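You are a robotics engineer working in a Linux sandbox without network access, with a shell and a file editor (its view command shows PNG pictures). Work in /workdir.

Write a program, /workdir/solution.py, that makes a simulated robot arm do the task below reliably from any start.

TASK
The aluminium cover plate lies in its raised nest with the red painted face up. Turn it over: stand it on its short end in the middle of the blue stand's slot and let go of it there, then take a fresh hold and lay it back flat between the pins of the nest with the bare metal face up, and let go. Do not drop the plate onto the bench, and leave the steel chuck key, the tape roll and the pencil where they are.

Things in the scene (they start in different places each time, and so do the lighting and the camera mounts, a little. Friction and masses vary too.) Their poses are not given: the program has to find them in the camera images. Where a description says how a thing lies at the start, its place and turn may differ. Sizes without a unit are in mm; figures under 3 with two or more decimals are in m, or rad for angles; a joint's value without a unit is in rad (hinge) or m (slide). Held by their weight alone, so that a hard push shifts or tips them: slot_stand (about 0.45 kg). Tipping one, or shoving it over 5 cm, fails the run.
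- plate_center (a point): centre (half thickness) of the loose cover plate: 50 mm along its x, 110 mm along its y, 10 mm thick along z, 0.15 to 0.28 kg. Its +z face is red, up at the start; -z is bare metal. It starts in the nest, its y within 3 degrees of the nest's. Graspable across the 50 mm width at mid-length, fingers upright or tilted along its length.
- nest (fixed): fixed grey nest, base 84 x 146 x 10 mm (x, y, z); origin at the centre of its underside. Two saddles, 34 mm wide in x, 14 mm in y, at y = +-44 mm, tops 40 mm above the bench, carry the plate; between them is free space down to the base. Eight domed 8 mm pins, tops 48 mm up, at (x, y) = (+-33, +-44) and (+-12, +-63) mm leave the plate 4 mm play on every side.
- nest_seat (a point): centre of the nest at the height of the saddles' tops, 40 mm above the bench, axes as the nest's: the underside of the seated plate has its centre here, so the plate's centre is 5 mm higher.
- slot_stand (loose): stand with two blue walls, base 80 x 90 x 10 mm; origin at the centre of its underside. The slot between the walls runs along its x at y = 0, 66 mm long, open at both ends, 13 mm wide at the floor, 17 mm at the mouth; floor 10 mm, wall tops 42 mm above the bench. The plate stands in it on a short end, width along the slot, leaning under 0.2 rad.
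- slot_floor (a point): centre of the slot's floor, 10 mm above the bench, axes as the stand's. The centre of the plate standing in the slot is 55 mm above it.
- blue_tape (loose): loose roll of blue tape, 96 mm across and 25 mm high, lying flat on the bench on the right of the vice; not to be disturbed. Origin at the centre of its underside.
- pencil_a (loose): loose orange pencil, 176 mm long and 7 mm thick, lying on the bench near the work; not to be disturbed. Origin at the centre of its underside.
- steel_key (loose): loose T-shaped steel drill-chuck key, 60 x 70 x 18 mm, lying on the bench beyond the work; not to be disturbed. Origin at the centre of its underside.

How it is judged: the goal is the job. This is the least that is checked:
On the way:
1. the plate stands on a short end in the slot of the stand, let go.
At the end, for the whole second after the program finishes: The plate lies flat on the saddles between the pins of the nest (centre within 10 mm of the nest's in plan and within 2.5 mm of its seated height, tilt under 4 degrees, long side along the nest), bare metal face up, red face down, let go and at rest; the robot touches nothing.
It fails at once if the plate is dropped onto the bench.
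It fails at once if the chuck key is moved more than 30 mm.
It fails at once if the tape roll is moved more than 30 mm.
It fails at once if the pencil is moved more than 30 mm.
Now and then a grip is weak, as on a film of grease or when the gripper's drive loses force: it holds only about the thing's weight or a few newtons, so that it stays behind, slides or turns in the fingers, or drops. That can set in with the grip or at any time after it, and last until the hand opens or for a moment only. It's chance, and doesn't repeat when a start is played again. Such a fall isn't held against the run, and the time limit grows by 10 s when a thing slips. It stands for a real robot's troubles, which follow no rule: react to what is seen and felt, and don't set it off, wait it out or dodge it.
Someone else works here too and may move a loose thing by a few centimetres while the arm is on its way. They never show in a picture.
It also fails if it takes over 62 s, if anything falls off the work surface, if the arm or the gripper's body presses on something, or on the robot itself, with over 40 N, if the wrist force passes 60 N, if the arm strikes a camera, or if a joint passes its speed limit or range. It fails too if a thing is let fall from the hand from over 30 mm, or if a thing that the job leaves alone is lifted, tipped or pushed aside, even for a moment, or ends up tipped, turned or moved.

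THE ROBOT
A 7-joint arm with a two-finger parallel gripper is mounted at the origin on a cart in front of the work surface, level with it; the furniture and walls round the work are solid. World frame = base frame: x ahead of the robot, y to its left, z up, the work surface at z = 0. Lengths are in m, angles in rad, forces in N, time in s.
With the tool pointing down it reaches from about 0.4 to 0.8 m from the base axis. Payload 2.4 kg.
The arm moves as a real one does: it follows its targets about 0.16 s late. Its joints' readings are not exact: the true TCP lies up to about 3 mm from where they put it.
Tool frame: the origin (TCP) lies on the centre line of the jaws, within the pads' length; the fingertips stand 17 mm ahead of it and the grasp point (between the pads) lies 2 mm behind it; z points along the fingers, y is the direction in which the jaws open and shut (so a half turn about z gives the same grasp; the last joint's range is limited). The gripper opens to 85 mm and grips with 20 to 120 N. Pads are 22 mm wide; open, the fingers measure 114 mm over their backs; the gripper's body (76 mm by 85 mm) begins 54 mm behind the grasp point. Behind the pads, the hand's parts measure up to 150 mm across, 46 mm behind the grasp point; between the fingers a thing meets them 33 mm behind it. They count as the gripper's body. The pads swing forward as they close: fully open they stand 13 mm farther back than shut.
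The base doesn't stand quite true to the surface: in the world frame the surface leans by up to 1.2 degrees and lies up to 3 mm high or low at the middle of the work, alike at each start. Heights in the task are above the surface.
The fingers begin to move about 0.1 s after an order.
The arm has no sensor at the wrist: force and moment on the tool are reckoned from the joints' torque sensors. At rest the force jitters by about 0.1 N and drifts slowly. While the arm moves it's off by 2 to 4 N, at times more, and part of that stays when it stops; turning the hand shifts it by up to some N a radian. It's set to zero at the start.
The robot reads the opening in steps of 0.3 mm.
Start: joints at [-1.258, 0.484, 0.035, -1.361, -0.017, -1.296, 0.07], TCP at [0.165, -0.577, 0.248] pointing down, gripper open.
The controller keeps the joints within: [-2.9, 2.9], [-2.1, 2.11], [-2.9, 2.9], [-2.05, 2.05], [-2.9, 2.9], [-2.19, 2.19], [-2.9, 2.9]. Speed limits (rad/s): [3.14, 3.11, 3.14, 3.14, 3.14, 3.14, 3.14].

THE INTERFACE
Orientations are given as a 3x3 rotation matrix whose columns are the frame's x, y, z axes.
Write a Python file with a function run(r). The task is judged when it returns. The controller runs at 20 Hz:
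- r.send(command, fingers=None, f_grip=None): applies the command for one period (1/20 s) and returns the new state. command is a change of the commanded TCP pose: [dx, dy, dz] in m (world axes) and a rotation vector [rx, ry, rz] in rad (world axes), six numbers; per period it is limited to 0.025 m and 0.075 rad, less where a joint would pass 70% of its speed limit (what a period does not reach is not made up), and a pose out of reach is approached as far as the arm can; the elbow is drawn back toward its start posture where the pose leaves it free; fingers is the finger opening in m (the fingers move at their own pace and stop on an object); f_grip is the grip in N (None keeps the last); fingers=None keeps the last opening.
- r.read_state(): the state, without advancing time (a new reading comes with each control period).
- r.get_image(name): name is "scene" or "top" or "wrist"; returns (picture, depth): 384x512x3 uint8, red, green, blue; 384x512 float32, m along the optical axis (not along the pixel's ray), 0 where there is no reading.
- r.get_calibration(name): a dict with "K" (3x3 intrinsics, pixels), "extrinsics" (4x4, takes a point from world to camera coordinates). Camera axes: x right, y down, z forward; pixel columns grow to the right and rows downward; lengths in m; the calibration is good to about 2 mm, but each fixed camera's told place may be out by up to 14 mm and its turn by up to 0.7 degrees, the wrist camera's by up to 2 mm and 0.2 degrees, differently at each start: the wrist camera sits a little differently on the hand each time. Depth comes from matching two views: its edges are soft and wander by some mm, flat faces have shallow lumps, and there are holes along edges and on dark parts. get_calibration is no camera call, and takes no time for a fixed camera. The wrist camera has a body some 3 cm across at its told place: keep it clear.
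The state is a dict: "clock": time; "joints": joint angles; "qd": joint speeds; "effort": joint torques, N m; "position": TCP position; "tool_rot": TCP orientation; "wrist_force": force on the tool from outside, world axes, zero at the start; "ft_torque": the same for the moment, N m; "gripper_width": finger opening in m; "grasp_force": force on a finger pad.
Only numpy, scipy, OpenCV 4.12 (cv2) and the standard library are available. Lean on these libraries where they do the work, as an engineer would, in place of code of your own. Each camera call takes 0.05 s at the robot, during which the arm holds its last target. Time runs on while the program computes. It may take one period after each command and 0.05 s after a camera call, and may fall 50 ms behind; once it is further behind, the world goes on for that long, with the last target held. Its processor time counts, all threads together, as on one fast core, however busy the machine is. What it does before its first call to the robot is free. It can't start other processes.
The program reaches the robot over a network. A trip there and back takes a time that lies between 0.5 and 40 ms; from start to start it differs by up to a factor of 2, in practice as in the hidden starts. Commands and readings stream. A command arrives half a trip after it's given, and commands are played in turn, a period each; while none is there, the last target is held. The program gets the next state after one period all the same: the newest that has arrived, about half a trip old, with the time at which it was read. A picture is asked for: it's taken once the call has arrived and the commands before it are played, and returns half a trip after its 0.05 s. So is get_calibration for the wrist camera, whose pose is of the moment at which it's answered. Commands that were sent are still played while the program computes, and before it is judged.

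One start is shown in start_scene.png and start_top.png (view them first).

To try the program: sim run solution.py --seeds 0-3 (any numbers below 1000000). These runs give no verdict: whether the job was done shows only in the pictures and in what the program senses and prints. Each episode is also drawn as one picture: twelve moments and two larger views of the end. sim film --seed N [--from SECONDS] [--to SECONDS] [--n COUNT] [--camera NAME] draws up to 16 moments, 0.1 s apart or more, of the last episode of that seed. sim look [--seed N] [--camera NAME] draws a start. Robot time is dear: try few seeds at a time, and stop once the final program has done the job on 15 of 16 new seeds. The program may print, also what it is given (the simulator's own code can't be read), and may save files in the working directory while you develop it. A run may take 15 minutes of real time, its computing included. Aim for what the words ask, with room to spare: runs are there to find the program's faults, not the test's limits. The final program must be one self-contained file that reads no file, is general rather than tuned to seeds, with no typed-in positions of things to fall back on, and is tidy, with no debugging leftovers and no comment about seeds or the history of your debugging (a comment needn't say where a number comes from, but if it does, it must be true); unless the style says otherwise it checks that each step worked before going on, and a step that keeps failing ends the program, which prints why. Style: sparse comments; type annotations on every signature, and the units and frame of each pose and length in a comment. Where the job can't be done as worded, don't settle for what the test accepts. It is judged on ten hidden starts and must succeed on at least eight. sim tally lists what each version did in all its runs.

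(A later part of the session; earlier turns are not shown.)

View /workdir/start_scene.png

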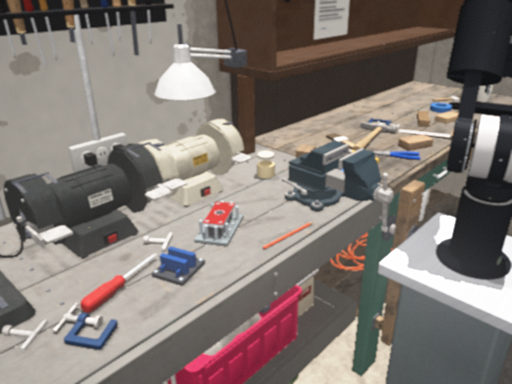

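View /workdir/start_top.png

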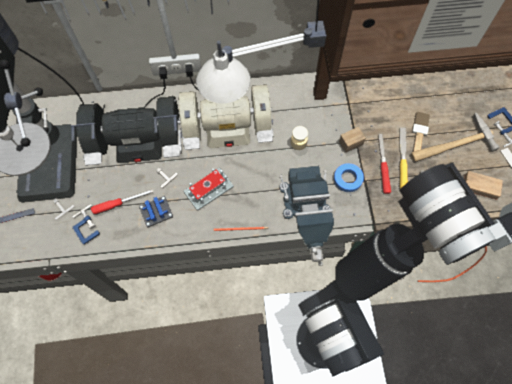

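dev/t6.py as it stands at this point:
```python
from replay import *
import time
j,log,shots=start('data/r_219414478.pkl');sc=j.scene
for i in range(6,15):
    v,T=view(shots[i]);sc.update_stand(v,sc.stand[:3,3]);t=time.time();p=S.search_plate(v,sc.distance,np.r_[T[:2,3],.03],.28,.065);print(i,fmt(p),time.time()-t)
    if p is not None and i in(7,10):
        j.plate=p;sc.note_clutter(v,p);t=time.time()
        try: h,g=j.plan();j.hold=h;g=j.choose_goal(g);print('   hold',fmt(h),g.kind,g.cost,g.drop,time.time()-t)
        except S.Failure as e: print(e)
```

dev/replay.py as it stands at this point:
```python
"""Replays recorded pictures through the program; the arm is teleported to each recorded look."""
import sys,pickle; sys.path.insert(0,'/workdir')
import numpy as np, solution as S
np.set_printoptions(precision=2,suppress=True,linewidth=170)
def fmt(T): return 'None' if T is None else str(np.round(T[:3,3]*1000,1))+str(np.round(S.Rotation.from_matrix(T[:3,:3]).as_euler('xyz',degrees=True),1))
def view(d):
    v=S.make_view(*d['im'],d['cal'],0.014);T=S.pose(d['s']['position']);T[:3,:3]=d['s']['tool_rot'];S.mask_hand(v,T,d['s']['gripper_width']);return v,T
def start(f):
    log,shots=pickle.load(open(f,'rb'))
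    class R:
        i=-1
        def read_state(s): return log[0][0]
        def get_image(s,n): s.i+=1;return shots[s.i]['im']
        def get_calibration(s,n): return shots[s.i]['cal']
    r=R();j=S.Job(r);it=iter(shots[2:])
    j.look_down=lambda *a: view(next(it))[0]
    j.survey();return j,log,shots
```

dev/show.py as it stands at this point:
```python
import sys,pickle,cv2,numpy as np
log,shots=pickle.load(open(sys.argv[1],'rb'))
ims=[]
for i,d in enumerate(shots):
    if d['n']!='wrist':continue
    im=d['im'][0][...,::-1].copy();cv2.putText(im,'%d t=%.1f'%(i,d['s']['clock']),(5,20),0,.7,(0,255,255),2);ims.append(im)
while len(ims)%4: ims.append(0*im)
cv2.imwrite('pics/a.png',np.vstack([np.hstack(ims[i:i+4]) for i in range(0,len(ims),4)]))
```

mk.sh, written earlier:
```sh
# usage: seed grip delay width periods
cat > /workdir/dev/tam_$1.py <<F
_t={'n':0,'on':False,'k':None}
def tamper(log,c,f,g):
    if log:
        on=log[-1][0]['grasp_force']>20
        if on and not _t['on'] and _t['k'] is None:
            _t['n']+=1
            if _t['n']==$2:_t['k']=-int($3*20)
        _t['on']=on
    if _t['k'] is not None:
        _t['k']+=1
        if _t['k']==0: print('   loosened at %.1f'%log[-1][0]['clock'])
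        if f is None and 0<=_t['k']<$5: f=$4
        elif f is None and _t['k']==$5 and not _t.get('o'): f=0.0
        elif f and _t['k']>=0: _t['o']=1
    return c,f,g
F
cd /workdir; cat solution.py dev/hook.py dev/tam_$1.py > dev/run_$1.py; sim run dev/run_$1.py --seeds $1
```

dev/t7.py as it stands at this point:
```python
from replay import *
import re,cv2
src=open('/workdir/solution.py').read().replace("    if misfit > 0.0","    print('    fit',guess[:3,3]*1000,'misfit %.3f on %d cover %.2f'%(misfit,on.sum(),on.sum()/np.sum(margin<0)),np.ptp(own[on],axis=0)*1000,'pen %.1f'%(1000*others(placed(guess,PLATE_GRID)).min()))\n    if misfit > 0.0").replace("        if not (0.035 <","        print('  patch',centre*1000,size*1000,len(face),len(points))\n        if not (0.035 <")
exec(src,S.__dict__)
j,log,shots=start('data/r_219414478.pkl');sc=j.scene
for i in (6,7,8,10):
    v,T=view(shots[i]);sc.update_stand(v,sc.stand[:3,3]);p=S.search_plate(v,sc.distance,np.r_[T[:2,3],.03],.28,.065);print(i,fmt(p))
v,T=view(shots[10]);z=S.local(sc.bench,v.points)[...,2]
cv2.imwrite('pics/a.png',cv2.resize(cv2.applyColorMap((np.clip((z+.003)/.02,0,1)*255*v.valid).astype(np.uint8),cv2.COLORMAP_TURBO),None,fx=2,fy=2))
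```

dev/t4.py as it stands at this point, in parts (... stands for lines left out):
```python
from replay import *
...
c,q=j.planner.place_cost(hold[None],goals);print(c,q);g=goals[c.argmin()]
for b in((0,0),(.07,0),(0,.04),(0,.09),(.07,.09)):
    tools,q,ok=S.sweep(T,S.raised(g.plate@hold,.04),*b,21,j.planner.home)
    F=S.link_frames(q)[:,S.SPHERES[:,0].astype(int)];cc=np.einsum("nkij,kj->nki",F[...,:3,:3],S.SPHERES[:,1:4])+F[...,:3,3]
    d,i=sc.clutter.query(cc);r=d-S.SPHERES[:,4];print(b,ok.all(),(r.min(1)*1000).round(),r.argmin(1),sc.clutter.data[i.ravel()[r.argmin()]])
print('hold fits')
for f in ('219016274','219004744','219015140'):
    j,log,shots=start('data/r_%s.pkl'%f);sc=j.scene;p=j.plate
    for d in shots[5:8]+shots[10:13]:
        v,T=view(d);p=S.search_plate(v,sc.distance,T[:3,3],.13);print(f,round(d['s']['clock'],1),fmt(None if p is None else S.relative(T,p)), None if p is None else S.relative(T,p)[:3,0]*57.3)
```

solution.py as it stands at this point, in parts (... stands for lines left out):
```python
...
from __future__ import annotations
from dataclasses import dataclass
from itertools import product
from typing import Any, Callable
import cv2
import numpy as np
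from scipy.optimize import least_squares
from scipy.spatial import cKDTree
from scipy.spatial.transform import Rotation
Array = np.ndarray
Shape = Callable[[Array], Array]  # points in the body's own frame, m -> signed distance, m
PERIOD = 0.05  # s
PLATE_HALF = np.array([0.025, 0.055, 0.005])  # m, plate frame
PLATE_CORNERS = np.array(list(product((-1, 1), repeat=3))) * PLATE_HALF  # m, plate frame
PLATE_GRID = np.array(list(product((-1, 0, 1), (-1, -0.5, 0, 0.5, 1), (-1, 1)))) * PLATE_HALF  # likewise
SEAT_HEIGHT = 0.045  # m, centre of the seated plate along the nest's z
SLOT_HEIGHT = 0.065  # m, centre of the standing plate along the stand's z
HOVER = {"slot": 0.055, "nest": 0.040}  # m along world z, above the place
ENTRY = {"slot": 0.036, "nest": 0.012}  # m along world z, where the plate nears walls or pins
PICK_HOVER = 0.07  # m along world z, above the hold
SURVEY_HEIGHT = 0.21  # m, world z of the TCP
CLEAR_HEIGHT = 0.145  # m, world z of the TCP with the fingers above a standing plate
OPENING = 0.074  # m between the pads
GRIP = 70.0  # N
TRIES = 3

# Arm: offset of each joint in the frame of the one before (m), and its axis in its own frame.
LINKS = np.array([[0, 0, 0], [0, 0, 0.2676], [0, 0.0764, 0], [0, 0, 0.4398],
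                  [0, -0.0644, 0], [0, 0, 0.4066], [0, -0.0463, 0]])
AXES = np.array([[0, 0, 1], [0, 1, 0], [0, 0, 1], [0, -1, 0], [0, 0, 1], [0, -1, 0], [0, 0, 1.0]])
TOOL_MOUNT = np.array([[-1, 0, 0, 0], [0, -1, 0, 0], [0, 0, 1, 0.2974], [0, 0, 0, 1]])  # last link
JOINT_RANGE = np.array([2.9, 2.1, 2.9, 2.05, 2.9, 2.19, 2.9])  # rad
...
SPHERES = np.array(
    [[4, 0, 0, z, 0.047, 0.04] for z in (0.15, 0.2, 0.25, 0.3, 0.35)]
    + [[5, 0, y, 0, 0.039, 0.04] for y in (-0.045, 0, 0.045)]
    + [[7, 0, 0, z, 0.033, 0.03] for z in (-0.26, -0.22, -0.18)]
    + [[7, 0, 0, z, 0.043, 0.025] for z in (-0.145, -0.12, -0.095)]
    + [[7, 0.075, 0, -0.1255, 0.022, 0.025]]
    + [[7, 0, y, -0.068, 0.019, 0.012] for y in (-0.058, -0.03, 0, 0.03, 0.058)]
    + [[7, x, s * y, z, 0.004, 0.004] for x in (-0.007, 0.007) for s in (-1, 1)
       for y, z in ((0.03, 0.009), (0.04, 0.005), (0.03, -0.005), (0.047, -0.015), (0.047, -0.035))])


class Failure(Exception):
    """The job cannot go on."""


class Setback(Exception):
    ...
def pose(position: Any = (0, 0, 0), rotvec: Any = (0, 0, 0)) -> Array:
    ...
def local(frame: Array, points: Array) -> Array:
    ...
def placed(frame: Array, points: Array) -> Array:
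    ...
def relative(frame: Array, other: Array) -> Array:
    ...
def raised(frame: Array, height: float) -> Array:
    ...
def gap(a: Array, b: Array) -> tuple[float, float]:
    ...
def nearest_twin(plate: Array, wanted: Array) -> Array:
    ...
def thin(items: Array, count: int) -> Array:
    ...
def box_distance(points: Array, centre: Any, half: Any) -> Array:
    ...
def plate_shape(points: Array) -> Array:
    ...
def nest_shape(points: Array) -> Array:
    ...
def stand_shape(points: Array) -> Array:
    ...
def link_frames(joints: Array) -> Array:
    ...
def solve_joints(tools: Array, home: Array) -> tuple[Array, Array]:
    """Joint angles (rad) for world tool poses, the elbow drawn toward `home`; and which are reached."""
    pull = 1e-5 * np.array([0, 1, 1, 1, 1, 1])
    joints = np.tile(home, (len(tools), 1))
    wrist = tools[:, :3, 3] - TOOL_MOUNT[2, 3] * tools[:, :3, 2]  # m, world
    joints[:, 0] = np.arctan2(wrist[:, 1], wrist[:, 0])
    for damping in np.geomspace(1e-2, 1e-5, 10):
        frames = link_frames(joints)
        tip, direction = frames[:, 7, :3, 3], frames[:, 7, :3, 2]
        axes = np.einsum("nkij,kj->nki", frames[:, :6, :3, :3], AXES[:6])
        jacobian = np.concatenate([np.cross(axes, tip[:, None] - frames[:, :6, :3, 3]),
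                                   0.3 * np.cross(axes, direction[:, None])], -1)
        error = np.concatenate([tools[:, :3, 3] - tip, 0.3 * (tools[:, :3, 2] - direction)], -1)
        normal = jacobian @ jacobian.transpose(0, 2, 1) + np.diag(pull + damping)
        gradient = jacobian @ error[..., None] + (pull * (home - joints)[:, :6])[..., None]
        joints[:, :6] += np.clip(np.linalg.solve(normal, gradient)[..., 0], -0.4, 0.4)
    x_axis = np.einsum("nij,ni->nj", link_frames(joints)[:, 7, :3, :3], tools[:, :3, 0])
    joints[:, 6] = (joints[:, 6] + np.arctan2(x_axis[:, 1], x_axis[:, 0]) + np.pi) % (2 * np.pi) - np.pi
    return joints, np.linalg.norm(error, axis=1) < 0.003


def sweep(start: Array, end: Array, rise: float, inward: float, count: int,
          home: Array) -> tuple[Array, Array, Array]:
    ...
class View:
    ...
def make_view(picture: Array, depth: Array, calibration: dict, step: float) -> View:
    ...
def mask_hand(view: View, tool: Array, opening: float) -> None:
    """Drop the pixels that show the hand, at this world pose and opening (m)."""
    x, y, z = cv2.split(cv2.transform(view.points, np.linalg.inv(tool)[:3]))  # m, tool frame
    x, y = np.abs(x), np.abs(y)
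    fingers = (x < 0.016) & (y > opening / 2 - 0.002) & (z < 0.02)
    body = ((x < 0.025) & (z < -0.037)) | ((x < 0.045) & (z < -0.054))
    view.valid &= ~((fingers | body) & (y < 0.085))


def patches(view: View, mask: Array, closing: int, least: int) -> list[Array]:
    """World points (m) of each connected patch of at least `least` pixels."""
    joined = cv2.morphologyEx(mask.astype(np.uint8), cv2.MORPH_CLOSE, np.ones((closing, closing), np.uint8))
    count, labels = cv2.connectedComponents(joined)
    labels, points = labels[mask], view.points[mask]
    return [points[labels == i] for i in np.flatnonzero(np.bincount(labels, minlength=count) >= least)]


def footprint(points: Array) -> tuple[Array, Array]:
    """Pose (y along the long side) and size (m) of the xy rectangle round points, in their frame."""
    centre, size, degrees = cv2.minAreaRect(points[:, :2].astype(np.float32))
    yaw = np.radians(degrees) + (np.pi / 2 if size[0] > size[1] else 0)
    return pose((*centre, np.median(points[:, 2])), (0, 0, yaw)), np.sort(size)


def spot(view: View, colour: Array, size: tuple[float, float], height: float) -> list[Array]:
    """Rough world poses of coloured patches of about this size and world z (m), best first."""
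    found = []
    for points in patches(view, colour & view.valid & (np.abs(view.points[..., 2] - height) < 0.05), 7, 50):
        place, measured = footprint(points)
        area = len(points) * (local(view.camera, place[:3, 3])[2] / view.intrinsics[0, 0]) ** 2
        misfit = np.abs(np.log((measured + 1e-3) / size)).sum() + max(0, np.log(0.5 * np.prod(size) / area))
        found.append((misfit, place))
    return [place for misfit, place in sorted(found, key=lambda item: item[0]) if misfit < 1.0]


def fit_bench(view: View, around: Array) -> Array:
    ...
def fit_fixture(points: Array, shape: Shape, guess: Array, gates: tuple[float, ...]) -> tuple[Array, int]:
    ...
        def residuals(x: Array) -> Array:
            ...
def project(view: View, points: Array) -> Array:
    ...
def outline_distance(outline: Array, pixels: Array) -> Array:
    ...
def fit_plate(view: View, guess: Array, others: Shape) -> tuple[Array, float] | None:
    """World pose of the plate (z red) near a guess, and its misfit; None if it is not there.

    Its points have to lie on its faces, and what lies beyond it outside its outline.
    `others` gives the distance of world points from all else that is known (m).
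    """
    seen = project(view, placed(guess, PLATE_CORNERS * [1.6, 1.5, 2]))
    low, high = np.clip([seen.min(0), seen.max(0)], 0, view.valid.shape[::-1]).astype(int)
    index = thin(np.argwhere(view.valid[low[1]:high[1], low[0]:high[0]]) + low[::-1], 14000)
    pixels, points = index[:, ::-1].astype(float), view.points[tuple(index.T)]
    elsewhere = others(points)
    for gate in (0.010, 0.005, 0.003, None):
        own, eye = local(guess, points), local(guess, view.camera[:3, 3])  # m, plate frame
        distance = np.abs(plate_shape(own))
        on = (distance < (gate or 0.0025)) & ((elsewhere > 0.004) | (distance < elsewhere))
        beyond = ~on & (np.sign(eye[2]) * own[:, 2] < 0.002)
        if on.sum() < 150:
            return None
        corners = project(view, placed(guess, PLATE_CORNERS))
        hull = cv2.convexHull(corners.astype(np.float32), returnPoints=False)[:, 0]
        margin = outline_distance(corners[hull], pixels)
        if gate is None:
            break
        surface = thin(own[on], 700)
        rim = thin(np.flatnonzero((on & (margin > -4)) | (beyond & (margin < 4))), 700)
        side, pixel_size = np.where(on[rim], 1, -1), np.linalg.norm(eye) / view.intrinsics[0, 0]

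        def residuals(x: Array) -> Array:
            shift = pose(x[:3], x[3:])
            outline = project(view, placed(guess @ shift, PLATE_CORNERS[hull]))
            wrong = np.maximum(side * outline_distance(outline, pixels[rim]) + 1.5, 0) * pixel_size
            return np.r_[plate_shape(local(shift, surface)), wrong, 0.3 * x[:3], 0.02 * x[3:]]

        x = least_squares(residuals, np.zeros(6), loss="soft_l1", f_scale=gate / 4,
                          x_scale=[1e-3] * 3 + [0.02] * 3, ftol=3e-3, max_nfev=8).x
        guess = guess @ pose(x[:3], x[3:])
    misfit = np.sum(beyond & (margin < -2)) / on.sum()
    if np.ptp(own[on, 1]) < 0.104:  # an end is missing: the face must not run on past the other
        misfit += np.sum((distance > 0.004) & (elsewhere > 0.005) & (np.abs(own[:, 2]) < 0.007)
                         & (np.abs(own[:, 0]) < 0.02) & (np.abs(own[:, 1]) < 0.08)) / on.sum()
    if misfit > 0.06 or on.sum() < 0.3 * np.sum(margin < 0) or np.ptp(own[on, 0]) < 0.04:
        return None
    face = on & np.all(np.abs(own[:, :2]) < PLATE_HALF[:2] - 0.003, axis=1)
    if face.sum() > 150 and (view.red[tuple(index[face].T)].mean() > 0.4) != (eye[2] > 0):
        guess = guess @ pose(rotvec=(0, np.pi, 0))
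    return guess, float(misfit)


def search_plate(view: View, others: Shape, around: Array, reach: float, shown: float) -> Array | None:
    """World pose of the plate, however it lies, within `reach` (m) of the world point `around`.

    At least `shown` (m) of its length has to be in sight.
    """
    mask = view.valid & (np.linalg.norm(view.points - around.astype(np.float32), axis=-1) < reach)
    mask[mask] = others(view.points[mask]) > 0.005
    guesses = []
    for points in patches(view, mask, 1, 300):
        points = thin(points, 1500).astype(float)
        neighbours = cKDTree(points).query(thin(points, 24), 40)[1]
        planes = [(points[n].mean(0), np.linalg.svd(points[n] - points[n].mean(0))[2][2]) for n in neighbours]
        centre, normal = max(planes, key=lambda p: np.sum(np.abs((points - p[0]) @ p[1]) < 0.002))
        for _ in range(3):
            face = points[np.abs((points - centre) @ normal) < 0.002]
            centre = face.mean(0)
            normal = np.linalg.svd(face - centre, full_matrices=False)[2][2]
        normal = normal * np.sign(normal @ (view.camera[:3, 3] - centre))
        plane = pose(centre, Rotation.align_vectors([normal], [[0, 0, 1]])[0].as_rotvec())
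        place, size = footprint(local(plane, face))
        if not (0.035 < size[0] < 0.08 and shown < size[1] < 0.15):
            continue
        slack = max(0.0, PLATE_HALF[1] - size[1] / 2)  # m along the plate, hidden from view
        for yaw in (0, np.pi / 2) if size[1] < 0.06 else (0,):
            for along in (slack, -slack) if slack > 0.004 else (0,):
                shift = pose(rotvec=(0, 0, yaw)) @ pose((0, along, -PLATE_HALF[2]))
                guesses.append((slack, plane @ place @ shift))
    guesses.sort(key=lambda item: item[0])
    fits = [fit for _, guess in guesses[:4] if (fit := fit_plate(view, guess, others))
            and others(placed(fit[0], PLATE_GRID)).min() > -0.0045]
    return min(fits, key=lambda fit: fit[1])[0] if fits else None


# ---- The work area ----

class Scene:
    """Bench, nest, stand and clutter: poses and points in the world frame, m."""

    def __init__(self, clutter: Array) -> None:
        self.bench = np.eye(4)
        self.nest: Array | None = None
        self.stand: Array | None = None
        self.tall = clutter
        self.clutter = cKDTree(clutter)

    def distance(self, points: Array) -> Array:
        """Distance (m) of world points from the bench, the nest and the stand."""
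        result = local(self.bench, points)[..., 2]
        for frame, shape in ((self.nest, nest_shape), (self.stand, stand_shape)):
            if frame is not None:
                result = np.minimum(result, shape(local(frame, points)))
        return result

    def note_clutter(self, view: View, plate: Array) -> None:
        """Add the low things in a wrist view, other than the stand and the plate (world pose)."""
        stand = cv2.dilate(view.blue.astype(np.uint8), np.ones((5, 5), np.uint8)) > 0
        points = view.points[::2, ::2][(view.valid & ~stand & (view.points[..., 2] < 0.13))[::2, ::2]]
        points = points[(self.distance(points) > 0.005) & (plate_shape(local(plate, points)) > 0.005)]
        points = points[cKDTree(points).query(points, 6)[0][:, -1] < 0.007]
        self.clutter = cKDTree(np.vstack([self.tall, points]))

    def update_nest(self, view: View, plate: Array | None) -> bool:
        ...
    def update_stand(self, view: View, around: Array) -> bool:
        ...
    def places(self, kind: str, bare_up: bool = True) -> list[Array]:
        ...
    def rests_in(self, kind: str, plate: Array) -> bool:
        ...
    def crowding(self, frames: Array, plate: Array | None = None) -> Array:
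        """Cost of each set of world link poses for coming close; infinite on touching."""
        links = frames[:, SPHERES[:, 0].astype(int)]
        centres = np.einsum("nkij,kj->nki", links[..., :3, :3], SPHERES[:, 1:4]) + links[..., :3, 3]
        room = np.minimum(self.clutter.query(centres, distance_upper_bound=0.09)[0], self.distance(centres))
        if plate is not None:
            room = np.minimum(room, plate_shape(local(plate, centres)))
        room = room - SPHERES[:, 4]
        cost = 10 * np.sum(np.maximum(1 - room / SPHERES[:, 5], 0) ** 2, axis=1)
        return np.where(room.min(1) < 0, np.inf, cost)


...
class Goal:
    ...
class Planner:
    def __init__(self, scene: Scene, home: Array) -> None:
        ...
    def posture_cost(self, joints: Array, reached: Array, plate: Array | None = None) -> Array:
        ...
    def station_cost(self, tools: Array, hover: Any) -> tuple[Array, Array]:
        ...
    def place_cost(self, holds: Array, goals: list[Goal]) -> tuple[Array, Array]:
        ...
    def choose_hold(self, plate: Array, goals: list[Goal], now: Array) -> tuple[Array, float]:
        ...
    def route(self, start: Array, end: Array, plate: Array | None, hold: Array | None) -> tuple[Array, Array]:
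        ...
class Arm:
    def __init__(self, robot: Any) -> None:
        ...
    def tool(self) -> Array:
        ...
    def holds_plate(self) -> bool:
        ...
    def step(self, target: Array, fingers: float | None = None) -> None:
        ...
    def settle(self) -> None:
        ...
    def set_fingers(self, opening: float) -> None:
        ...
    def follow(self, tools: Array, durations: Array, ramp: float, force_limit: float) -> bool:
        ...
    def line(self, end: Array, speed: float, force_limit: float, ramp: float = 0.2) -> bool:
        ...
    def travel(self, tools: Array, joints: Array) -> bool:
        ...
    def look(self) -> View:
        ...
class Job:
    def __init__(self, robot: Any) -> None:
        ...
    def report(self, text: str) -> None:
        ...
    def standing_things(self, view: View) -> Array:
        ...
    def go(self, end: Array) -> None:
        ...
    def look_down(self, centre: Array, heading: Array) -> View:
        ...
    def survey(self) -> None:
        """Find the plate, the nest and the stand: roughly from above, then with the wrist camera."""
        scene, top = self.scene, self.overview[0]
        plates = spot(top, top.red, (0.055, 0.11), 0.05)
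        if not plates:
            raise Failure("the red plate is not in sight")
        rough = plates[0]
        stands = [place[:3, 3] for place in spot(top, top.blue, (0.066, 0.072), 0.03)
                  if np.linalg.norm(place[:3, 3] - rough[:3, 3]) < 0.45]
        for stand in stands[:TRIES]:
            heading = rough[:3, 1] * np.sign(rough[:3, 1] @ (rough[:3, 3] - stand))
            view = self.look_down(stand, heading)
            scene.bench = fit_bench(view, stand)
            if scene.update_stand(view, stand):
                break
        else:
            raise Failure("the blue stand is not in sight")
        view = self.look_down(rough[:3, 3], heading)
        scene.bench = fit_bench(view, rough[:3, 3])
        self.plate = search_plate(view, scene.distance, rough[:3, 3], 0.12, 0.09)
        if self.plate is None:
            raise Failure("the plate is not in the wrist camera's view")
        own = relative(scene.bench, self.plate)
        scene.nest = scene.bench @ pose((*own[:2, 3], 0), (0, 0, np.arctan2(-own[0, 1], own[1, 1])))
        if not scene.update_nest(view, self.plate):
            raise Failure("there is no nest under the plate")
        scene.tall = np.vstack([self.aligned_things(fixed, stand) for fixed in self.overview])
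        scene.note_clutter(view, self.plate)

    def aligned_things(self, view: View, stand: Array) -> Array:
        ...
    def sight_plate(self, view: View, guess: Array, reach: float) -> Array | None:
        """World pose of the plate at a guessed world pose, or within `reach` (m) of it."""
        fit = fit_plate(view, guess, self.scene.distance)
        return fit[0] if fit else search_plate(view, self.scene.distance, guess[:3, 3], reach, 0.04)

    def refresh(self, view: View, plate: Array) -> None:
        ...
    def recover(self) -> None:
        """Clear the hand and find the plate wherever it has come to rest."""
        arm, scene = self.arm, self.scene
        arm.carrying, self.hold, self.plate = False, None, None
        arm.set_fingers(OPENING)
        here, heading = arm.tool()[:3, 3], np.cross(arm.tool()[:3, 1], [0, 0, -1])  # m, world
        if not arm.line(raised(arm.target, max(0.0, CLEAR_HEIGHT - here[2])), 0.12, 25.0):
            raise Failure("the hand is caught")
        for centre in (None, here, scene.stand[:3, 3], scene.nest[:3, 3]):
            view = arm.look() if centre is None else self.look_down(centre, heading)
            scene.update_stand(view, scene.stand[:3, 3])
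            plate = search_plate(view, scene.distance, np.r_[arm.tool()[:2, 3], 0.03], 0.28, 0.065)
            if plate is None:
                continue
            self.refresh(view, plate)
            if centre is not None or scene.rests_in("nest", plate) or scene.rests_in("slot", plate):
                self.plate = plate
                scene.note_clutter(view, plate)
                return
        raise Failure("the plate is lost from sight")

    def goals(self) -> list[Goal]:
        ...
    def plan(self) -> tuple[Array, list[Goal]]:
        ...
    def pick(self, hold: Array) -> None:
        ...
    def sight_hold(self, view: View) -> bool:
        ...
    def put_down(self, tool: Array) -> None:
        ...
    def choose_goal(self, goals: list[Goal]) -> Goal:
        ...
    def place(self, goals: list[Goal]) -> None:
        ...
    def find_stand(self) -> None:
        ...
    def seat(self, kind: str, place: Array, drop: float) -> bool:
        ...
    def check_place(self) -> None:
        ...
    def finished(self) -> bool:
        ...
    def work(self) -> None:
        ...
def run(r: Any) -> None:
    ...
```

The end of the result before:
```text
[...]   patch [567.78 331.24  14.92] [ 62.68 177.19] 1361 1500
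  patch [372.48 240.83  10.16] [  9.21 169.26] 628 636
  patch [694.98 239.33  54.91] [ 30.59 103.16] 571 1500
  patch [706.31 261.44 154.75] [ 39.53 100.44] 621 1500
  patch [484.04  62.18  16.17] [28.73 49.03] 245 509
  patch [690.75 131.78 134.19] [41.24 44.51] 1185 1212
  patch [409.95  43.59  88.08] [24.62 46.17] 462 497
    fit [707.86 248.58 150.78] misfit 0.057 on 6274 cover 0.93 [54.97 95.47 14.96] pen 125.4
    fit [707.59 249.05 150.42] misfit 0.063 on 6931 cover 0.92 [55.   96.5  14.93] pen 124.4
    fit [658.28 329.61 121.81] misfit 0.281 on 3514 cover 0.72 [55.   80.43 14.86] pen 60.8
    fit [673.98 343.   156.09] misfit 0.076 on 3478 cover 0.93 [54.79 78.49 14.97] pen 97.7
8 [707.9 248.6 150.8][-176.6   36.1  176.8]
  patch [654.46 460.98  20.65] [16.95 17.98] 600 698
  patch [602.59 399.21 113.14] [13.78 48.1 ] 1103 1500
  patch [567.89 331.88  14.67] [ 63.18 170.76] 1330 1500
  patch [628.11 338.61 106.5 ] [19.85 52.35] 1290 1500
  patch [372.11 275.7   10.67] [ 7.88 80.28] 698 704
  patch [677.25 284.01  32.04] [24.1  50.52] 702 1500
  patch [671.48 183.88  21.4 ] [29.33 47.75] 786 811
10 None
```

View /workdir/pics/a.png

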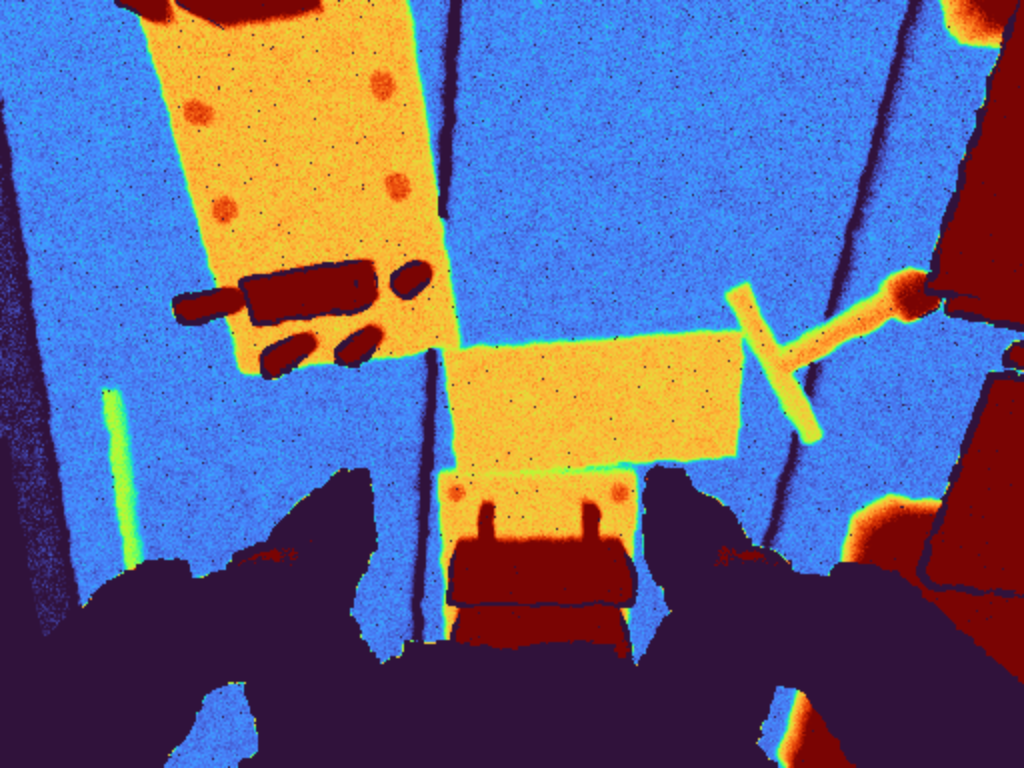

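```bash
cd /workdir; python3 - <<'E'
s=open('solution.py').read()
def rep(a,b):
    global s
    assert s.count(a)==1,a
    s=s.replace(a,b)
def between(a,b,new):
    global s
    i=s.index(a);j=s.index(b,i);s=s[:i]+new+s[j:]
between("def patches","def footprint",'''def patches(view: View, mask: Array, closing: int, opening: int, least: int) -> list[Array]:
    """World points (m) of each patch of `least` pixels, after bridging gaps and cutting necks (pixels)."""
    image = mask.astype(np.uint8)
    for operation, size in ((cv2.MORPH_CLOSE, closing), (cv2.MORPH_OPEN, opening)):
        image = cv2.morphologyEx(image, operation, np.ones((size, size), np.uint8))
    count, labels = cv2.connectedComponents(image)
    labels, points = labels[mask], view.points[mask]
    return [points[labels == i] for i in range(1, count) if np.sum(labels == i) >= least]


''')
rep("< 0.05), 7, 50)","< 0.05), 7, 1, 50)")
rep("patches(view, mask, 1, 300)","patches(view, mask, 3, 13, 300)")
between("    misfit = np.sum(beyond","    if misfit >",'''    stray = (distance > 0.003) & (distance < 0.007) & (elsewhere > 0.005)
    misfit = np.sum(stray | (beyond & (margin < -2))) / on.sum()
''')
rep('''            if plate is None:
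                continue
''','''            if plate is None or scene.distance(placed(plate, PLATE_GRID)).min() > 0.02:
                continue
''')
open('solution.py','w').write(s)
E
python3 dev/t7.py | grep -v patch; python3 dev/t6.py
cat > dev/t8.py <<'E'
from replay import *
import glob
src=open('/workdir/solution.py').read().replace("    if misfit > 0.0","    LAST.append((misfit,on.sum()/np.sum(margin<0),np.std(plate_shape(own[on]))*1000))\n    if misfit > 0.0")
S.LAST=[];exec(src,S.__dict__)
for f in sorted(glob.glob('data/r_*')):
    j,log,shots=start(f);sc=j.scene;o=''
    for d in shots[4:]:
        v,T=view(d);sc.update_stand(v,sc.stand[:3,3]);p=S.search_plate(v,sc.distance,T[:3,3],.28,.04)
        if p is None: o+=' --- ';continue
        S.LAST.clear();r=S.fit_plate(v,p,sc.distance);o+=' %.3f/%.1f/%.1f%s'%(*S.LAST[-1],'' if p[0,3]<.6 else '!')
    print(f[5:],o)
E
python3 dev/t8.py
```

```text
    fit [447.93 404.71  50.77] misfit 0.025 on 4531 cover 1.00 [ 49.19 112.26  13.25] pen 39.9
6 None
    fit [557.06 327.26  10.05] misfit 0.015 on 4789 cover 1.05 [ 54.82 114.76  12.75] pen -0.5
    fit [659.2  341.6  124.53] misfit 0.161 on 3779 cover 0.75 [54.03 94.66 14.97] pen 67.6
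    fit [659.48 341.45 125.57] misfit 0.164 on 3682 cover 0.75 [53.41 95.71 14.98] pen 68.8
    fit [702.83 249.44 146.64] misfit 0.271 on 4833 cover 0.86 [54.95 95.92 14.31] pen 116.3
7 [557.1 327.3  10. ][ 0.1 -0.9 99.4]
    fit [557.13 327.33   9.99] misfit 0.014 on 4769 cover 1.05 [ 54.75 114.76  12.59] pen -0.4
    fit [650.2  407.38 167.38] misfit 0.266 on 3427 cover 0.87 [46.21 71.62 14.84] pen 106.9
    fit [651.6  407.42 169.57] misfit 0.351 on 2914 cover 0.81 [43.06 69.82 14.97] pen 110.0
8 [557.1 327.3  10. ][-0. -1. 99.]
    fit [556.71 326.42   9.7 ] misfit 0.017 on 5103 cover 1.01 [ 54.71 114.68  12.42] pen -0.1
10 [556.7 326.4   9.7][-0.  -0.8 99.9]
6 None 0.03588366508483887
7 [557.1 327.3  10. ][ 0.1 -0.9 99.4] 0.12279558181762695
   hold [ -0.  -33.3  10.1][180.  15.  90.] nest 105 0.009 0.33005738258361816
8 [557.1 327.3  10. ][-0. -1. 99.] 0.11850643157958984
9 None 0.06048417091369629
10 [556.7 326.5   9.7][-0.1 -0.9 99.7] 0.06543445587158203
there is no clear hold on the plate as it lies
11 [556.3 326.5   9.8][ 0.  -0.9 99.3] 0.08107733726501465
12 [556.4 327.    9.8][-0.  -0.8 99.5] 0.1258563995361328
13 [556.6 327.    9.9][ 0.  -0.9 99.6] 0.13197541236877441
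14 None 0.12063002586364746
r_218907644.pkl  0.003/1.0/0.7 0.003/1.0/0.6 0.003/1.0/0.6 ---  0.001/0.8/0.6 0.000/1.0/0.5 0.005/1.0/0.4 0.007/1.0/0.4 0.043/1.0/0.7 0.000/1.0/0.5
r_218909267.pkl  0.001/1.0/0.7 0.001/1.0/0.6 0.002/1.0/0.6 0.002/0.9/0.7 0.001/0.8/0.6 0.001/1.0/0.5 0.004/1.0/0.4 0.004/1.0/0.4 0.045/1.0/0.7 0.001/1.0/0.5
r_219004744.pkl  0.005/1.0/0.7 0.002/1.0/0.6 0.002/1.0/0.6 ---  0.001/0.8/0.5 0.001/1.0/0.5 0.008/1.0/0.4
r_219015140.pkl  0.003/1.0/0.7 0.002/1.0/0.6 0.003/1.0/0.6 0.002/1.0/0.6 0.001/0.9/0.5 0.000/1.0/0.5 0.003/1.0/0.4 0.003/1.0/0.4 0.044/1.0/0.7 0.001/1.0/0.5
r_219016274.pkl  0.001/1.0/0.7 0.001/1.0/0.6 0.003/1.0/0.6 0.003/1.0/0.7 0.000/0.8/0.6 0.000/1.0/0.5 0.003/1.0/0.4 0.003/1.0/0.4 0.038/1.0/0.6 0.001/1.0/0.5
r_219021123.pkl  0.001/1.0/0.7 0.001/1.0/0.6 0.001/1.0/0.6 0.002/0.9/0.7 0.001/0.8/0.6 0.001/1.0/0.5 0.003/1.0/0.4 0.003/1.0/0.4 0.038/1.0/0.6 --- 
r_219067465.pkl  0.001/1.0/0.7 0.002/1.0/0.6 0.002/1.0/0.6 0.010/1.0/0.9! 0.001/0.8/0.6 0.000/1.0/0.5 0.002/1.0/0.4 0.005/1.0/0.4 0.042/1.0/0.7 0.002/1.0/0.5
r_219076003.pkl  0.001/1.0/0.7 0.002/1.0/0.6 0.002/1.0/0.6 ---  0.000/0.8/0.6 0.002/1.0/0.4 0.004/1.0/0.4 0.003/1.0/0.4 0.005/1.0/0.4 0.001/1.0/0.5
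r_219414478.pkl  0.002/1.0/0.7 0.003/1.0/0.6 ---  0.016/1.1/0.8 0.015/1.1/0.8 0.006/0.6/0.8 0.018/1.0/0.7 0.015/1.0/0.7 0.016/1.0/0.8 0.016/1.0/0.8 --- 
r_219461155.pkl  0.003/1.0/0.7 0.004/1.0/0.6 0.002/1.0/0.6 0.002/1.0/0.6 0.002/1.0/0.7 0.001/0.8/0.6 0.002/1.0/0.5 0.003/1.0/0.4 0.003/1.0/0.5 0.003/1.0/0.5 0.003/1.0/0.7 0.001/1.0/0.6 0.001/1.0/0.6 0.001/1.0/0.6 0.001/1.0/0.6 0.001/1.0/0.6
r_219502974.pkl  0.002/1.0/0.7 0.001/1.0/0.7 0.002/1.0/0.7 0.001/1.0/0.7 0.002/1.0/0.6 0.002/1.0/0.6 0.001/1.0/0.6 ---  0.001/0.8/0.6 ---  ---  0.002/1.0/0.5 ---  0.003/1.0/0.5
```

```bash
cd /workdir; python3 - <<'E'
s=open('solution.py').read()
def rep(a,b):
    global s
    assert s.count(a)==1,a
    s=s.replace(a,b)
rep("OPENING = 0.074","OPENING = 0.068")
rep('''[[7, x, s * y, z, 0.004, 0.004] for x in (-0.007, 0.007) for s in (-1, 1)
       for y, z in ((0.03, 0.009), (0.04, 0.005), (0.03, -0.005), (0.047, -0.015), (0.047, -0.035))])''','''[[7, x, s * y, z, 0.003, 0.004] for x in (-0.008, 0, 0.008) for s in (-1, 1)
       for y, z in ((0.029, 0.01), (0.038, 0.007), (0.03, -0.003), (0.045, -0.015), (0.045, -0.035))])''')
rep("cost = 10 * np.sum(np.maximum(1 - room / SPHERES[:, 5], 0) ** 2, axis=1)","cost = np.maximum(1 - room / SPHERES[:, 5], 0) ** 2 @ np.where(SPHERES[:, 4] > 0.01, 10, 3)")
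open('solution.py','w').write(s)
E
python3 dev/t6.py
cat > dev/t9.py <<'E'
from replay import *
src=open('/workdir/solution.py').read().replace("    if misfit > 0.0","    print('    fit',guess[:3,3]*1000,'misfit %.3f on %d cover %.2f'%(misfit,on.sum(),on.sum()/np.sum(margin<0)),np.ptp(own[on],axis=0)*1000,'pen %.1f'%(1000*others(placed(guess,PLATE_GRID)).min()))\n    if misfit > 0.0").replace("        if not (0.035 <","        print('  patch',centre*1000,size*1000,len(face),len(points))\n        if not (0.035 <")
exec(src,S.__dict__)
for f,ii in (('219021123',[13]),('219067465',[7]),('219502974',[13,14,16])):
  j,log,shots=start('data/r_%s.pkl'%f);sc=j.scene
  for i in ii:
    print('==',f,i);v,T=view(shots[i]);sc.update_stand(v,sc.stand[:3,3]);p=S.search_plate(v,sc.distance,T[:3,3],.28,.04);print(i,fmt(T),fmt(p))
E
python3 dev/t9.py; python3 dev/show.py data/r_219502974.pkl
```

```text
6 None 0.03475499153137207
7 [557.1 327.3  10. ][ 0.1 -0.9 99.4] 0.12311625480651855
   hold [ -0.  -24.3  10.1][180.  15.  90.] nest 80 0.0 0.383533239364624
8 [557.1 327.3  10. ][-0. -1. 99.] 0.12023282051086426
9 None 0.060415029525756836
10 [556.7 326.5   9.7][-0.1 -0.9 99.7] 0.06325507164001465
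there is no clear hold on the plate as it lies
11 [556.3 326.5   9.8][ 0.  -0.9 99.3] 0.08149957656860352
12 [556.4 327.    9.8][-0.  -0.8 99.5] 0.12042379379272461
13 [556.6 327.    9.9][ 0.  -0.9 99.6] 0.1324622631072998
14 None 0.12156057357788086
  patch [464.87 149.92  10.94] [22.32 23.01] 396 432
  patch [428.08 203.54  52.13] [ 47.21 107.79] 1413 1500
    fit [427.42 207.54  47.16] misfit 0.018 on 4351 cover 1.00 [ 48.38 112.65  13.09] pen 40.4
== 219021123 13
  patch [424.77 219.18  52.15] [ 84.63 228.74] 712 1500
  patch [659.65 105.2  130.26] [28.98 60.99] 613 1500
  patch [298.06  20.83  75.23] [46.57 68.29] 761 1500
    fit [277.78  12.04  89.71] misfit 0.331 on 1976 cover 0.77 [ 51.92 105.25  14.84] pen 41.0
    fit [319.48  18.21  77.02] misfit 0.207 on 1785 cover 0.82 [ 49.45 114.77  13.9 ] pen 40.1
13 [427.1 203.9 117.9][-179.3   44.6   98.6] None
  patch [515.95 194.38  14.39] [21.88 26.85] 408 442
  patch [458.41 175.23  13.98] [16.7  22.21] 301 319
  patch [469.88 239.59  55.31] [ 46.99 108.04] 1486 1500
    fit [468.83 242.29  50.34] misfit 0.022 on 4431 cover 1.00 [ 51.97 111.37  14.49] pen 40.1
== 219067465 7
  patch [652.07 562.3   33.03] [41.56 76.34] 858 1500
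  patch [486.13 439.18  78.01] [44.54 52.39] 1493 1500
  patch [663.48 624.62  92.98] [35.59 74.97] 1416 1500
    fit [657.68 578.89  32.21] misfit 1.464 on 631 cover 0.46 [ 49.59 111.96  14.87] pen -20.3
    fit [664.84 573.27  52.75] misfit 1.030 on 1150 cover 0.49 [ 47.4  114.94  14.95] pen -8.1
    fit [662.36 629.4  109.82] misfit 0.010 on 3040 cover 0.98 [44.19 72.65 13.98] pen 39.0
    fit [690.51 629.84  75.8 ] misfit 0.020 on 2984 cover 0.92 [52.52 66.27 14.06] pen 8.3
7 [484.8 444.7  72.9][-179.4   51.   -75.7] [662.4 629.4 109.8][  89.3   36.2 -179.8]
  patch [427.37 504.01  18.1 ] [24.55 24.73] 470 500
  patch [425.95 438.88  57.14] [ 47.88 108.18] 1246 1500
    fit [427.26 435.5   52.16] misfit 0.021 on 4654 cover 1.00 [ 52.13 112.35  13.16] pen 40.2
== 219502974 13
  patch [603.86 400.58 116.66] [13.45 52.17] 1122 1252
  patch [488.63 279.49 127.2 ] [ 9.5  47.65] 1186 1500
  patch [662.84 372.35  22.09] [17.54 20.86] 277 578
  patch [623.72 329.14 108.84] [ 7.29 23.59] 383 410
13 [487.5 279.9 137.3][179.6 -40.9 119.8] None
== 219502974 14
  patch [600.47 392.07 115.75] [ 9.01 28.96] 340 398
  patch [488.76 279.27 182.01] [ 9.92 49.  ] 914 1500
  patch [619.15 367.69  18.09] [14.89 19.83] 266 361
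  patch [659.86 371.55  20.64] [18.94 25.67] 295 669
14 [488.3 280.4 126.9][179.5 -40.  119.9] None
== 219502974 16
  patch [413.18 465.71  54.79] [51.28 90.05] 1382 1500
  patch [661.61 413.42  75.39] [33.92 84.28] 645 1500
    fit [428.14 433.61  49.41] misfit 0.097 on 1207 cover 0.93 [50.12 91.49 13.64] pen 2.2
    fit [428.76 433.93  49.49] misfit 0.083 on 2474 cover 0.96 [52.44 92.22 13.69] pen 2.2
16 [428.6 433.6  50.1][179.5  50.  115.4] None
```

```bash
cd /workdir; python3 - <<'E'
s=open('solution.py').read()
def rep(a,b):
    global s
    assert s.count(a)==1,a
    s=s.replace(a,b)
def between(a,b,new):
    global s
    i=s.index(a);j=s.index(b,i);s=s[:i]+new+s[j:]
between("def search_plate","# ---- The work area",'''def largest_face(points: Array, eye: Array) -> tuple[Array, Array]:
    """World pose (z toward `eye`, y along it) and size (m) of the main flat face in world points."""
    neighbours = points[cKDTree(points).query(thin(points, 24), 40)[1]]
    centres = neighbours.mean(1)
    normals = np.linalg.svd(neighbours - centres[:, None], full_matrices=False)[2][:, 2]
    centre, normal = max(zip(centres, normals), key=lambda p: np.sum(np.abs((points - p[0]) @ p[1]) < 0.002))
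    for reach in (0.12, 0.08, 0.075):  # m
        offsets = points - centre
        face = points[(np.abs(offsets @ normal) < 0.002) & (np.linalg.norm(offsets, axis=1) < reach)]
        centre = face.mean(0)
        normal = np.linalg.svd(face - centre, full_matrices=False)[2][2]
    normal = normal * np.sign(normal @ (eye - centre))
    plane = pose(centre, Rotation.align_vectors([normal], [[0, 0, 1]])[0].as_rotvec())
    place, size = footprint(local(plane, face))
    return plane @ place, size


def search_plate(view: View, others: Shape, around: Array, reach: float) -> list[Array]:
    """World poses that fit the plate within `reach` (m) of the world point `around`, best first."""
    mask = view.valid & (np.linalg.norm(view.points - around.astype(np.float32), axis=-1) < reach)
    mask[mask] = others(view.points[mask]) > 0.005
    guesses = []
    for points in patches(view, mask, 3, 13, 300):
        face, (width, length) = largest_face(thin(points, 1500).astype(float), view.camera[:3, 3])
        hidden = max(0.0, PLATE_HALF[1] - length / 2)  # m along the plate, each way
        if 0.006 < width < 0.014 and 0.043 < length < 0.056:  # its short end
            turn = pose(rotvec=(0, 0, np.pi / 2)) @ pose(rotvec=(np.pi / 2, 0, 0))
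            guesses.append((0.02, face @ pose((0, 0, -PLATE_HALF[1])) @ turn))
        elif 0.035 < width < 0.08:
            for yaw in (0, np.pi / 2) if length < 0.06 else (0,):
                guesses += [(hidden + abs(width - 0.05),
                             face @ pose(rotvec=(0, 0, yaw)) @ pose((0, along, -PLATE_HALF[2])))
                            for along in ((hidden, -hidden) if hidden > 0.004 else (0,))]
    guesses.sort(key=lambda item: item[0])
    fits = [fit for _, guess in guesses[:5] if (fit := fit_plate(view, guess, others))]
    return [plate for plate, _ in sorted(fits, key=lambda fit: fit[1])]


''')
rep('''    if face.sum() > 150 and (view.red[tuple(index[face].T)].mean() > 0.4) != (eye[2] > 0):
        guess = guess @ pose(rotvec=(0, np.pi, 0))
    return guess, float(misfit)
''','''    red = view.red[tuple(index.T)]
    if face.sum() > 60:
        reversed_ = (red[face].mean() > 0.4) != (eye[2] > 0)
    else:  # seen end-on, the paint shows as a line along one edge
        reversed_ = np.sum(own[on & red, 2]) < -0.01
    unseen = max(0.0, 0.105 - np.ptp(own[on, 1]))  # m of its length
    return guess @ pose(rotvec=(0, np.pi * reversed_, 0)), float(misfit + unseen)
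''')
rep("near a guess, and its misfit;","near a guess, and its score (low is good);")
rep('''    def note_clutter(''','''    def find_plate(self, view: View, around: Array, reach: float) -> Array | None:
        """World pose of the plate within `reach` (m) of the world point `around`."""
        for plate in search_plate(view, self.distance, around, reach):
            points = placed(plate, PLATE_GRID)  # m, world
            in_clutter = self.tall.query(points, distance_upper_bound=0.02)[0] < 0.012
            if self.distance(points).min() > -0.0045 and in_clutter.mean() < 0.15:
                return plate
        return None

    def note_clutter(''')
rep('''        self.tall = clutter
        self.clutter = cKDTree(clutter)
''','''        self.tall = self.clutter = cKDTree(clutter)
''')
rep("np.vstack([self.tall, points])","np.vstack([self.tall.data, points])")
rep("scene.tall = np.vstack([self.aligned_things(fixed, stand) for fixed in self.overview])","scene.tall = cKDTree(np.vstack([self.aligned_things(fixed, stand) for fixed in self.overview]))")
rep('''        self.plate = search_plate(view, scene.distance, rough[:3, 3], 0.12, 0.09)
        if self.plate is None:
            raise Failure("the plate is not in the wrist camera's view")
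''','''        plates = [plate for plate in search_plate(view, scene.distance, rough[:3, 3], 0.12) if plate[2, 2] > 0.9]
        if not plates:
            raise Failure("the plate is not in the wrist camera's view")
        self.plate = plates[0]
''')
rep("search_plate(view, self.scene.distance, guess[:3, 3], reach, 0.04)","self.scene.find_plate(view, guess[:3, 3], reach)")
rep("search_plate(view, scene.distance, np.r_[arm.tool()[:2, 3], 0.03], 0.28, 0.065)","scene.find_plate(view, np.r_[arm.tool()[:2, 3], 0.03], 0.28)")
open('solution.py','w').write(s)
E
sed -i 's/S.search_plate(v,sc.distance,\(.*\),\.28,\.0[0-9]*)/sc.find_plate(v,\1,.28)/' dev/t6.py dev/t8.py dev/t9.py
sed -i "s/o+=' %.3f.*/o+=' %.3f%s%s'%(S.LAST[-1][0],'R' if S.local(p,v.camera[:3,3])[2]>0 else 'B','' if p[0,3]<.6 else '!')/" dev/t8.py
cat >> dev/t6.py <<'E'
v,T=view(shots[10]);p=sc.find_plate(v,T[:3,3],.28);sc.note_clutter(v,p)
for al in np.linspace(-.045,.045,11):
  for yaw in (1,):
    tool=p@S.pose((0,al,.0105),(np.pi,0,0))@S.pose(rotvec=(0,0,yaw*np.pi/2));q,ok=S.solve_joints(tool[None],j.planner.home)
    F=S.link_frames(q)[:,S.SPHERES[:,0].astype(int)];cc=(np.einsum("nkij,kj->nki",F[...,:3,:3],S.SPHERES[:,1:4])+F[...,:3,3])[0]
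    d,i=sc.clutter.query(cc);r=d-S.SPHERES[:,4];r2=sc.distance(cc)-S.SPHERES[:,4];print('%.3f clutter %.1f@%d'%(al,r.min()*1e3,r.argmin()),S.local(p,sc.clutter.data[i[r.argmin()]])*1e3,'fix %.1f@%d'%(r2.min()*1e3,r2.argmin()),q[0,6])
E
python3 dev/t8.py; python3 dev/t6.py
```

```text
r_218907644.pkl  0.002R 0.003R 0.003R ---  0.001R 0.000B 0.005B 0.009B 0.044B 0.000B
r_218909267.pkl  0.001R 0.001R 0.002R 0.002R 0.001R 0.001B 0.003B 0.003B 0.045B 0.001B
r_219004744.pkl  0.005R 0.003R 0.002R ---  0.001R 0.001B 0.008B
r_219015140.pkl  0.003R 0.002R 0.003R 0.002R 0.001R 0.000B 0.003B 0.003B 0.044B 0.001B
r_219016274.pkl  0.001R 0.001R 0.004R 0.003R 0.000R 0.000B 0.003B 0.003B 0.038B 0.001B
r_219021123.pkl  0.001R 0.001R 0.001R 0.002R 0.001R 0.001B 0.004B 0.003B 0.039B 0.000B
r_219067465.pkl  0.001R 0.002R 0.002R 0.001R 0.001R 0.000B 0.002B 0.005B 0.044B 0.002B
r_219076003.pkl  0.001R 0.002R 0.002R 0.002R 0.000R 0.002B 0.004B 0.002B 0.005B 0.001B
r_219414478.pkl  0.002R 0.003R ---  0.016R 0.015R 0.006R 0.018R 0.015R 0.016R 0.016R --- 
r_219461155.pkl  0.003R 0.004R 0.002R 0.002R 0.002R 0.001R 0.002B 0.003B 0.003B 0.003B 0.003B 0.001B 0.001B 0.001B 0.001B 0.001B
r_219502974.pkl  0.002R 0.001R 0.002R 0.001R 0.002R 0.002R 0.002R ---  0.001R 0.000B 0.001B 0.002B ---  0.003B
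6 None 0.03702092170715332
7 [557.1 327.3  10. ][ 0.1 -0.9 99.4] 0.16839337348937988
   hold [ -0.  -24.3  10.1][180.  15.  90.] nest 80 0.0 0.4080657958984375
8 [557.1 327.3  10. ][-0. -1. 99.] 0.17578363418579102
9 [528.  291.2   9. ][0.3 0.1 5.5] 0.13875913619995117
10 [556.7 326.5   9.7][-0.1 -0.9 99.7] 0.06687235832214355
there is no clear hold on the plate as it lies
11 [556.3 326.5   9.8][ 0.  -0.9 99.3] 0.155623197555542
12 [556.4 327.    9.8][-0.  -0.8 99.5] 0.162109375
13 [556.6 327.    9.9][ 0.  -0.9 99.6] 0.15846633911132812
14 [527.7 290.4   9.1][0.4 0.6 4.4] 0.1574852466583252
-0.045 clutter -21.0@13 [ -3.55 -65.29  97.85] fix 2.6@40 0.41992870226384715
-0.036 clutter -18.6@14 [  -2.47 -110.74  138.3 ] fix 2.6@40 0.42187843762953037
-0.027 clutter -26.0@13 [  6.16 -14.41 115.07] fix -0.4@25 0.4238418653304512
-0.018 clutter -32.0@13 [  5.41 -11.09 112.22] fix -3.2@26 0.4258315052016659
-0.009 clutter -34.3@13 [  5.5   -9.59 112.18] fix -3.2@36 0.4278595681071695
0.000 clutter -30.1@13 [  5.5   -9.59 112.18] fix -3.7@25 0.4299380611694037
0.009 clutter -23.2@13 [  5.79  -6.64 116.28] fix -4.3@25 0.43207887478438023
0.018 clutter -15.5@13 [  5.79  -6.64 116.28] fix -4.8@25 0.4342938558413234
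0.027 clutter -7.3@13 [  5.65  -6.29 117.29] fix -5.4@25 0.43659487046893464
0.036 clutter -4.9@13 [ 11.47  70.9  115.41] fix -5.9@25 0.43899385883857667
0.045 clutter -13.0@13 [ 11.47  70.9  115.41] fix -6.2@20 0.44150288397626536
```

```bash
cd /workdir; cat > dev/t10.py <<'E'
from replay import *
log,shots=pickle.load(open('data/r_219414478.pkl','rb'))
for i in (6,7,10):
    v,T=view(shots[i]);p=S.local(T,v.points[v.valid]);p=p[(np.linalg.norm(p,axis=1)<.12)&(p[:,2]<.04)&(abs(p[:,1])<.09)];print(len(p));print(S.thin(p,14).T*1000)
E
python3 dev/t10.py
```

```text
660
[[ 77.49  75.45  74.44  73.4   72.29  71.14  70.52  69.8   68.47  67.43  16.19  16.1   16.66 -17.39]
 [ 88.87  89.79  89.67  89.49  87.99  87.1   87.65  88.87  87.63  89.08  40.65 -41.62 -38.88  63.3 ]
 [-22.04 -23.19 -23.23 -20.86 -17.69 -15.84 -18.64 -18.72 -14.47 -15.89 -32.35 -33.64 -35.84 -33.18]]
161
[[ 16.05  16.09  17.57  16.98  17.73  17.63  17.54  17.77  17.18  16.07  16.58  16.01  16.07  16.14]
 [ 40.53  40.72 -42.65  45.44 -42.26  43.93 -43.6   42.47 -46.52  41.24 -47.45  42.5   39.64  47.01]
 [-11.76 -32.21 -35.32 -34.3  -36.23 -35.99 -36.57 -36.86 -36.66 -34.87 -36.39 -35.44 -36.18 -36.91]]
2348
[[ 85.35  81.08  78.59  76.8   75.12  73.44  71.73  69.97  68.25  61.53  65.46  63.35  16.12 -69.73]
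 [ 81.82  83.76  81.58  88.12  89.98  86.94  84.15  83.67  83.61 -27.89  88.64  84.32 -43.16  37.68]
 [-18.81 -22.89 -19.29 -22.7  -23.48 -23.85 -23.49 -22.39 -22.98  38.82 -23.36 -20.28 -31.62  39.74]]
```

```bash
cd /workdir; python3 - <<'E'
s=open('solution.py').read()
def rep(a,b):
    global s
    assert s.count(a)==1,a
    s=s.replace(a,b)
rep("fingers = (x < 0.016) &","fingers = (x < 0.023) &")
rep("((x < 0.025) & (z < -0.037))","((x < 0.027) & (z < -0.037))")
rep("& (y < 0.085))","& (y < 0.09))")
rep("points = placed(plate, PLATE_GRID)  # m, world","points = placed(plate, PLATE_GRID * [0.8, 0.9, 0])  # m, world")
rep("min() > -0.0045 and","min() > 0 and")
open('solution.py','w').write(s)
E
python3 dev/t8.py | tail -4; python3 dev/t6.py | head -14;  sh dev/mk.sh 5 1 2.3 0.053 7; sh dev/mk.sh 10 2 1.7 0.053 7
```

```text
r_219076003.pkl  0.001R 0.002R 0.001R 0.001R 0.000R 0.002B 0.004B 0.003B 0.006B 0.001B
r_219414478.pkl  0.002R 0.003R ---  0.016R 0.015R ---  0.018R 0.015R 0.016R 0.016R --- 
r_219461155.pkl  0.003R 0.003R 0.002R 0.002R 0.001R 0.001R 0.002B 0.003B 0.006B 0.003B 0.003B 0.001B 0.002B 0.001B 0.001B 0.001B
r_219502974.pkl  0.002R 0.001R 0.002R 0.001R 0.002R 0.001R 0.002R ---  0.001R 0.000B 0.001B 0.001B ---  0.003B
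6 None 0.03370261192321777
7 [557.1 327.3  10. ][ 0.1 -0.9 99.4] 0.1639106273651123
   hold [ -0.  -24.3  10.1][180.  15.  90.] nest 80 0.0 0.45915722846984863
8 [557.1 327.3  10. ][-0. -1. 99.] 0.18685674667358398
9 None 0.1394059658050537
10 [556.7 326.5   9.7][-0.1 -0.9 99.7] 0.0652928352355957
   hold [ -0.  -33.3  10.1][180.  15.  90.] nest 105 0.009 0.4706687927246094
11 [556.3 326.5   9.8][ 0.  -0.9 99.3] 0.15032601356506348
12 [556.4 327.    9.8][-0.  -0.8 99.5] 0.1487751007080078
13 [556.6 327.    9.9][ 0.  -0.9 99.6] 0.15603017807006836
14 None 0.155043363571167
-0.045 clutter -21.0@13 [ -3.55 -65.29  97.85] fix 2.6@40 0.41992870226384715
-0.036 clutter -18.6@14 [  -2.47 -110.74  138.3 ] fix 2.6@40 0.42187843762953037
-0.027 clutter -17.2@14 [  -4.04 -104.55  135.17] fix -0.4@25 0.4238418653304512
seed 5: ran (42.21 s, 1.68 s of it while the program computed)
  peaks (forces smoothed over 0.04 s; joint_speed as a share of its limit): {'wrist_N': 18.38, 'joint_speed': 0.46}
  printed:
       loosened at 10.7
     11.3 s  the plate slipped out of the fingers
          27.3 seat slot True [ 2.4  0.  66.1][90.   0.1 -0.1] at [547.  251.7  -0.5][  -0.8   -0.  -178. ]
          29.0 finished slot True [ 0.8 -0.2 65.1][89.6  0.   0.5] at [546.3 252.1  -0.4][  -0.8   -0.  -178.1]
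     28.9 s  the plate stands in the slot, let go
          39.4 seat nest True [-0.2  1.1 45.5][178.3  -0.1 180. ] at [447.3 401.5   2.7][ 0.8 -0.1 13. ]
          40.8 finished nest True [-0.4  1.3 44.8][179.8  -0.1 179.9] at [446.9 401.7   2.8][ 0.8 -0.1 12.9]
     40.8 s  done: the plate lies in the nest, bare face up
    /workdir/data/r_219795656.pkl
seed 5 drawn, picture: /workdir/pics/film_21_5.png
1 run
seed 10: ran (46.43 s, 1.5 s of it while the program computed)
  peaks (forces smoothed over 0.04 s; joint_speed as a share of its limit): {'wrist_N': 9.88, 'joint_speed': 0.45}
  printed:
      9.8 s  the plate slipped out of the fingers
       loosened at 16.1
     16.6 s  the plate slipped out of the fingers
          32.4 seat slot True [ 0.7 -0.7 65.7][-90.2  -0.   -0. ] at [442.4 477.    6.2][  -0.8    0.4 -156.8]
          33.9 finished slot True [-0.2 -0.4 65.1][-89.9  -0.5  -0.1] at [442.  476.9   6.2][  -0.8    0.4 -156.7]
     33.8 s  the plate stands in the slot, let go
          43.6 seat nest True [ 0.5 -0.6 44.9][-178.9   -0.1  180. ] at [498.2 274.1   4.3][ 0.8 -0.2  9.4]
          45.1 finished nest True [ 0.7 -1.3 44.8][-179.8    0.2 -179.9] at [498.  274.1   4.2][ 0.8 -0.2  9.6]
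     45.0 s  done: the plate lies in the nest, bare face up
    /workdir/data/r_219853147.pkl
seed 10 drawn, picture: /workdir/pics/film_22_10.png
1 run
```

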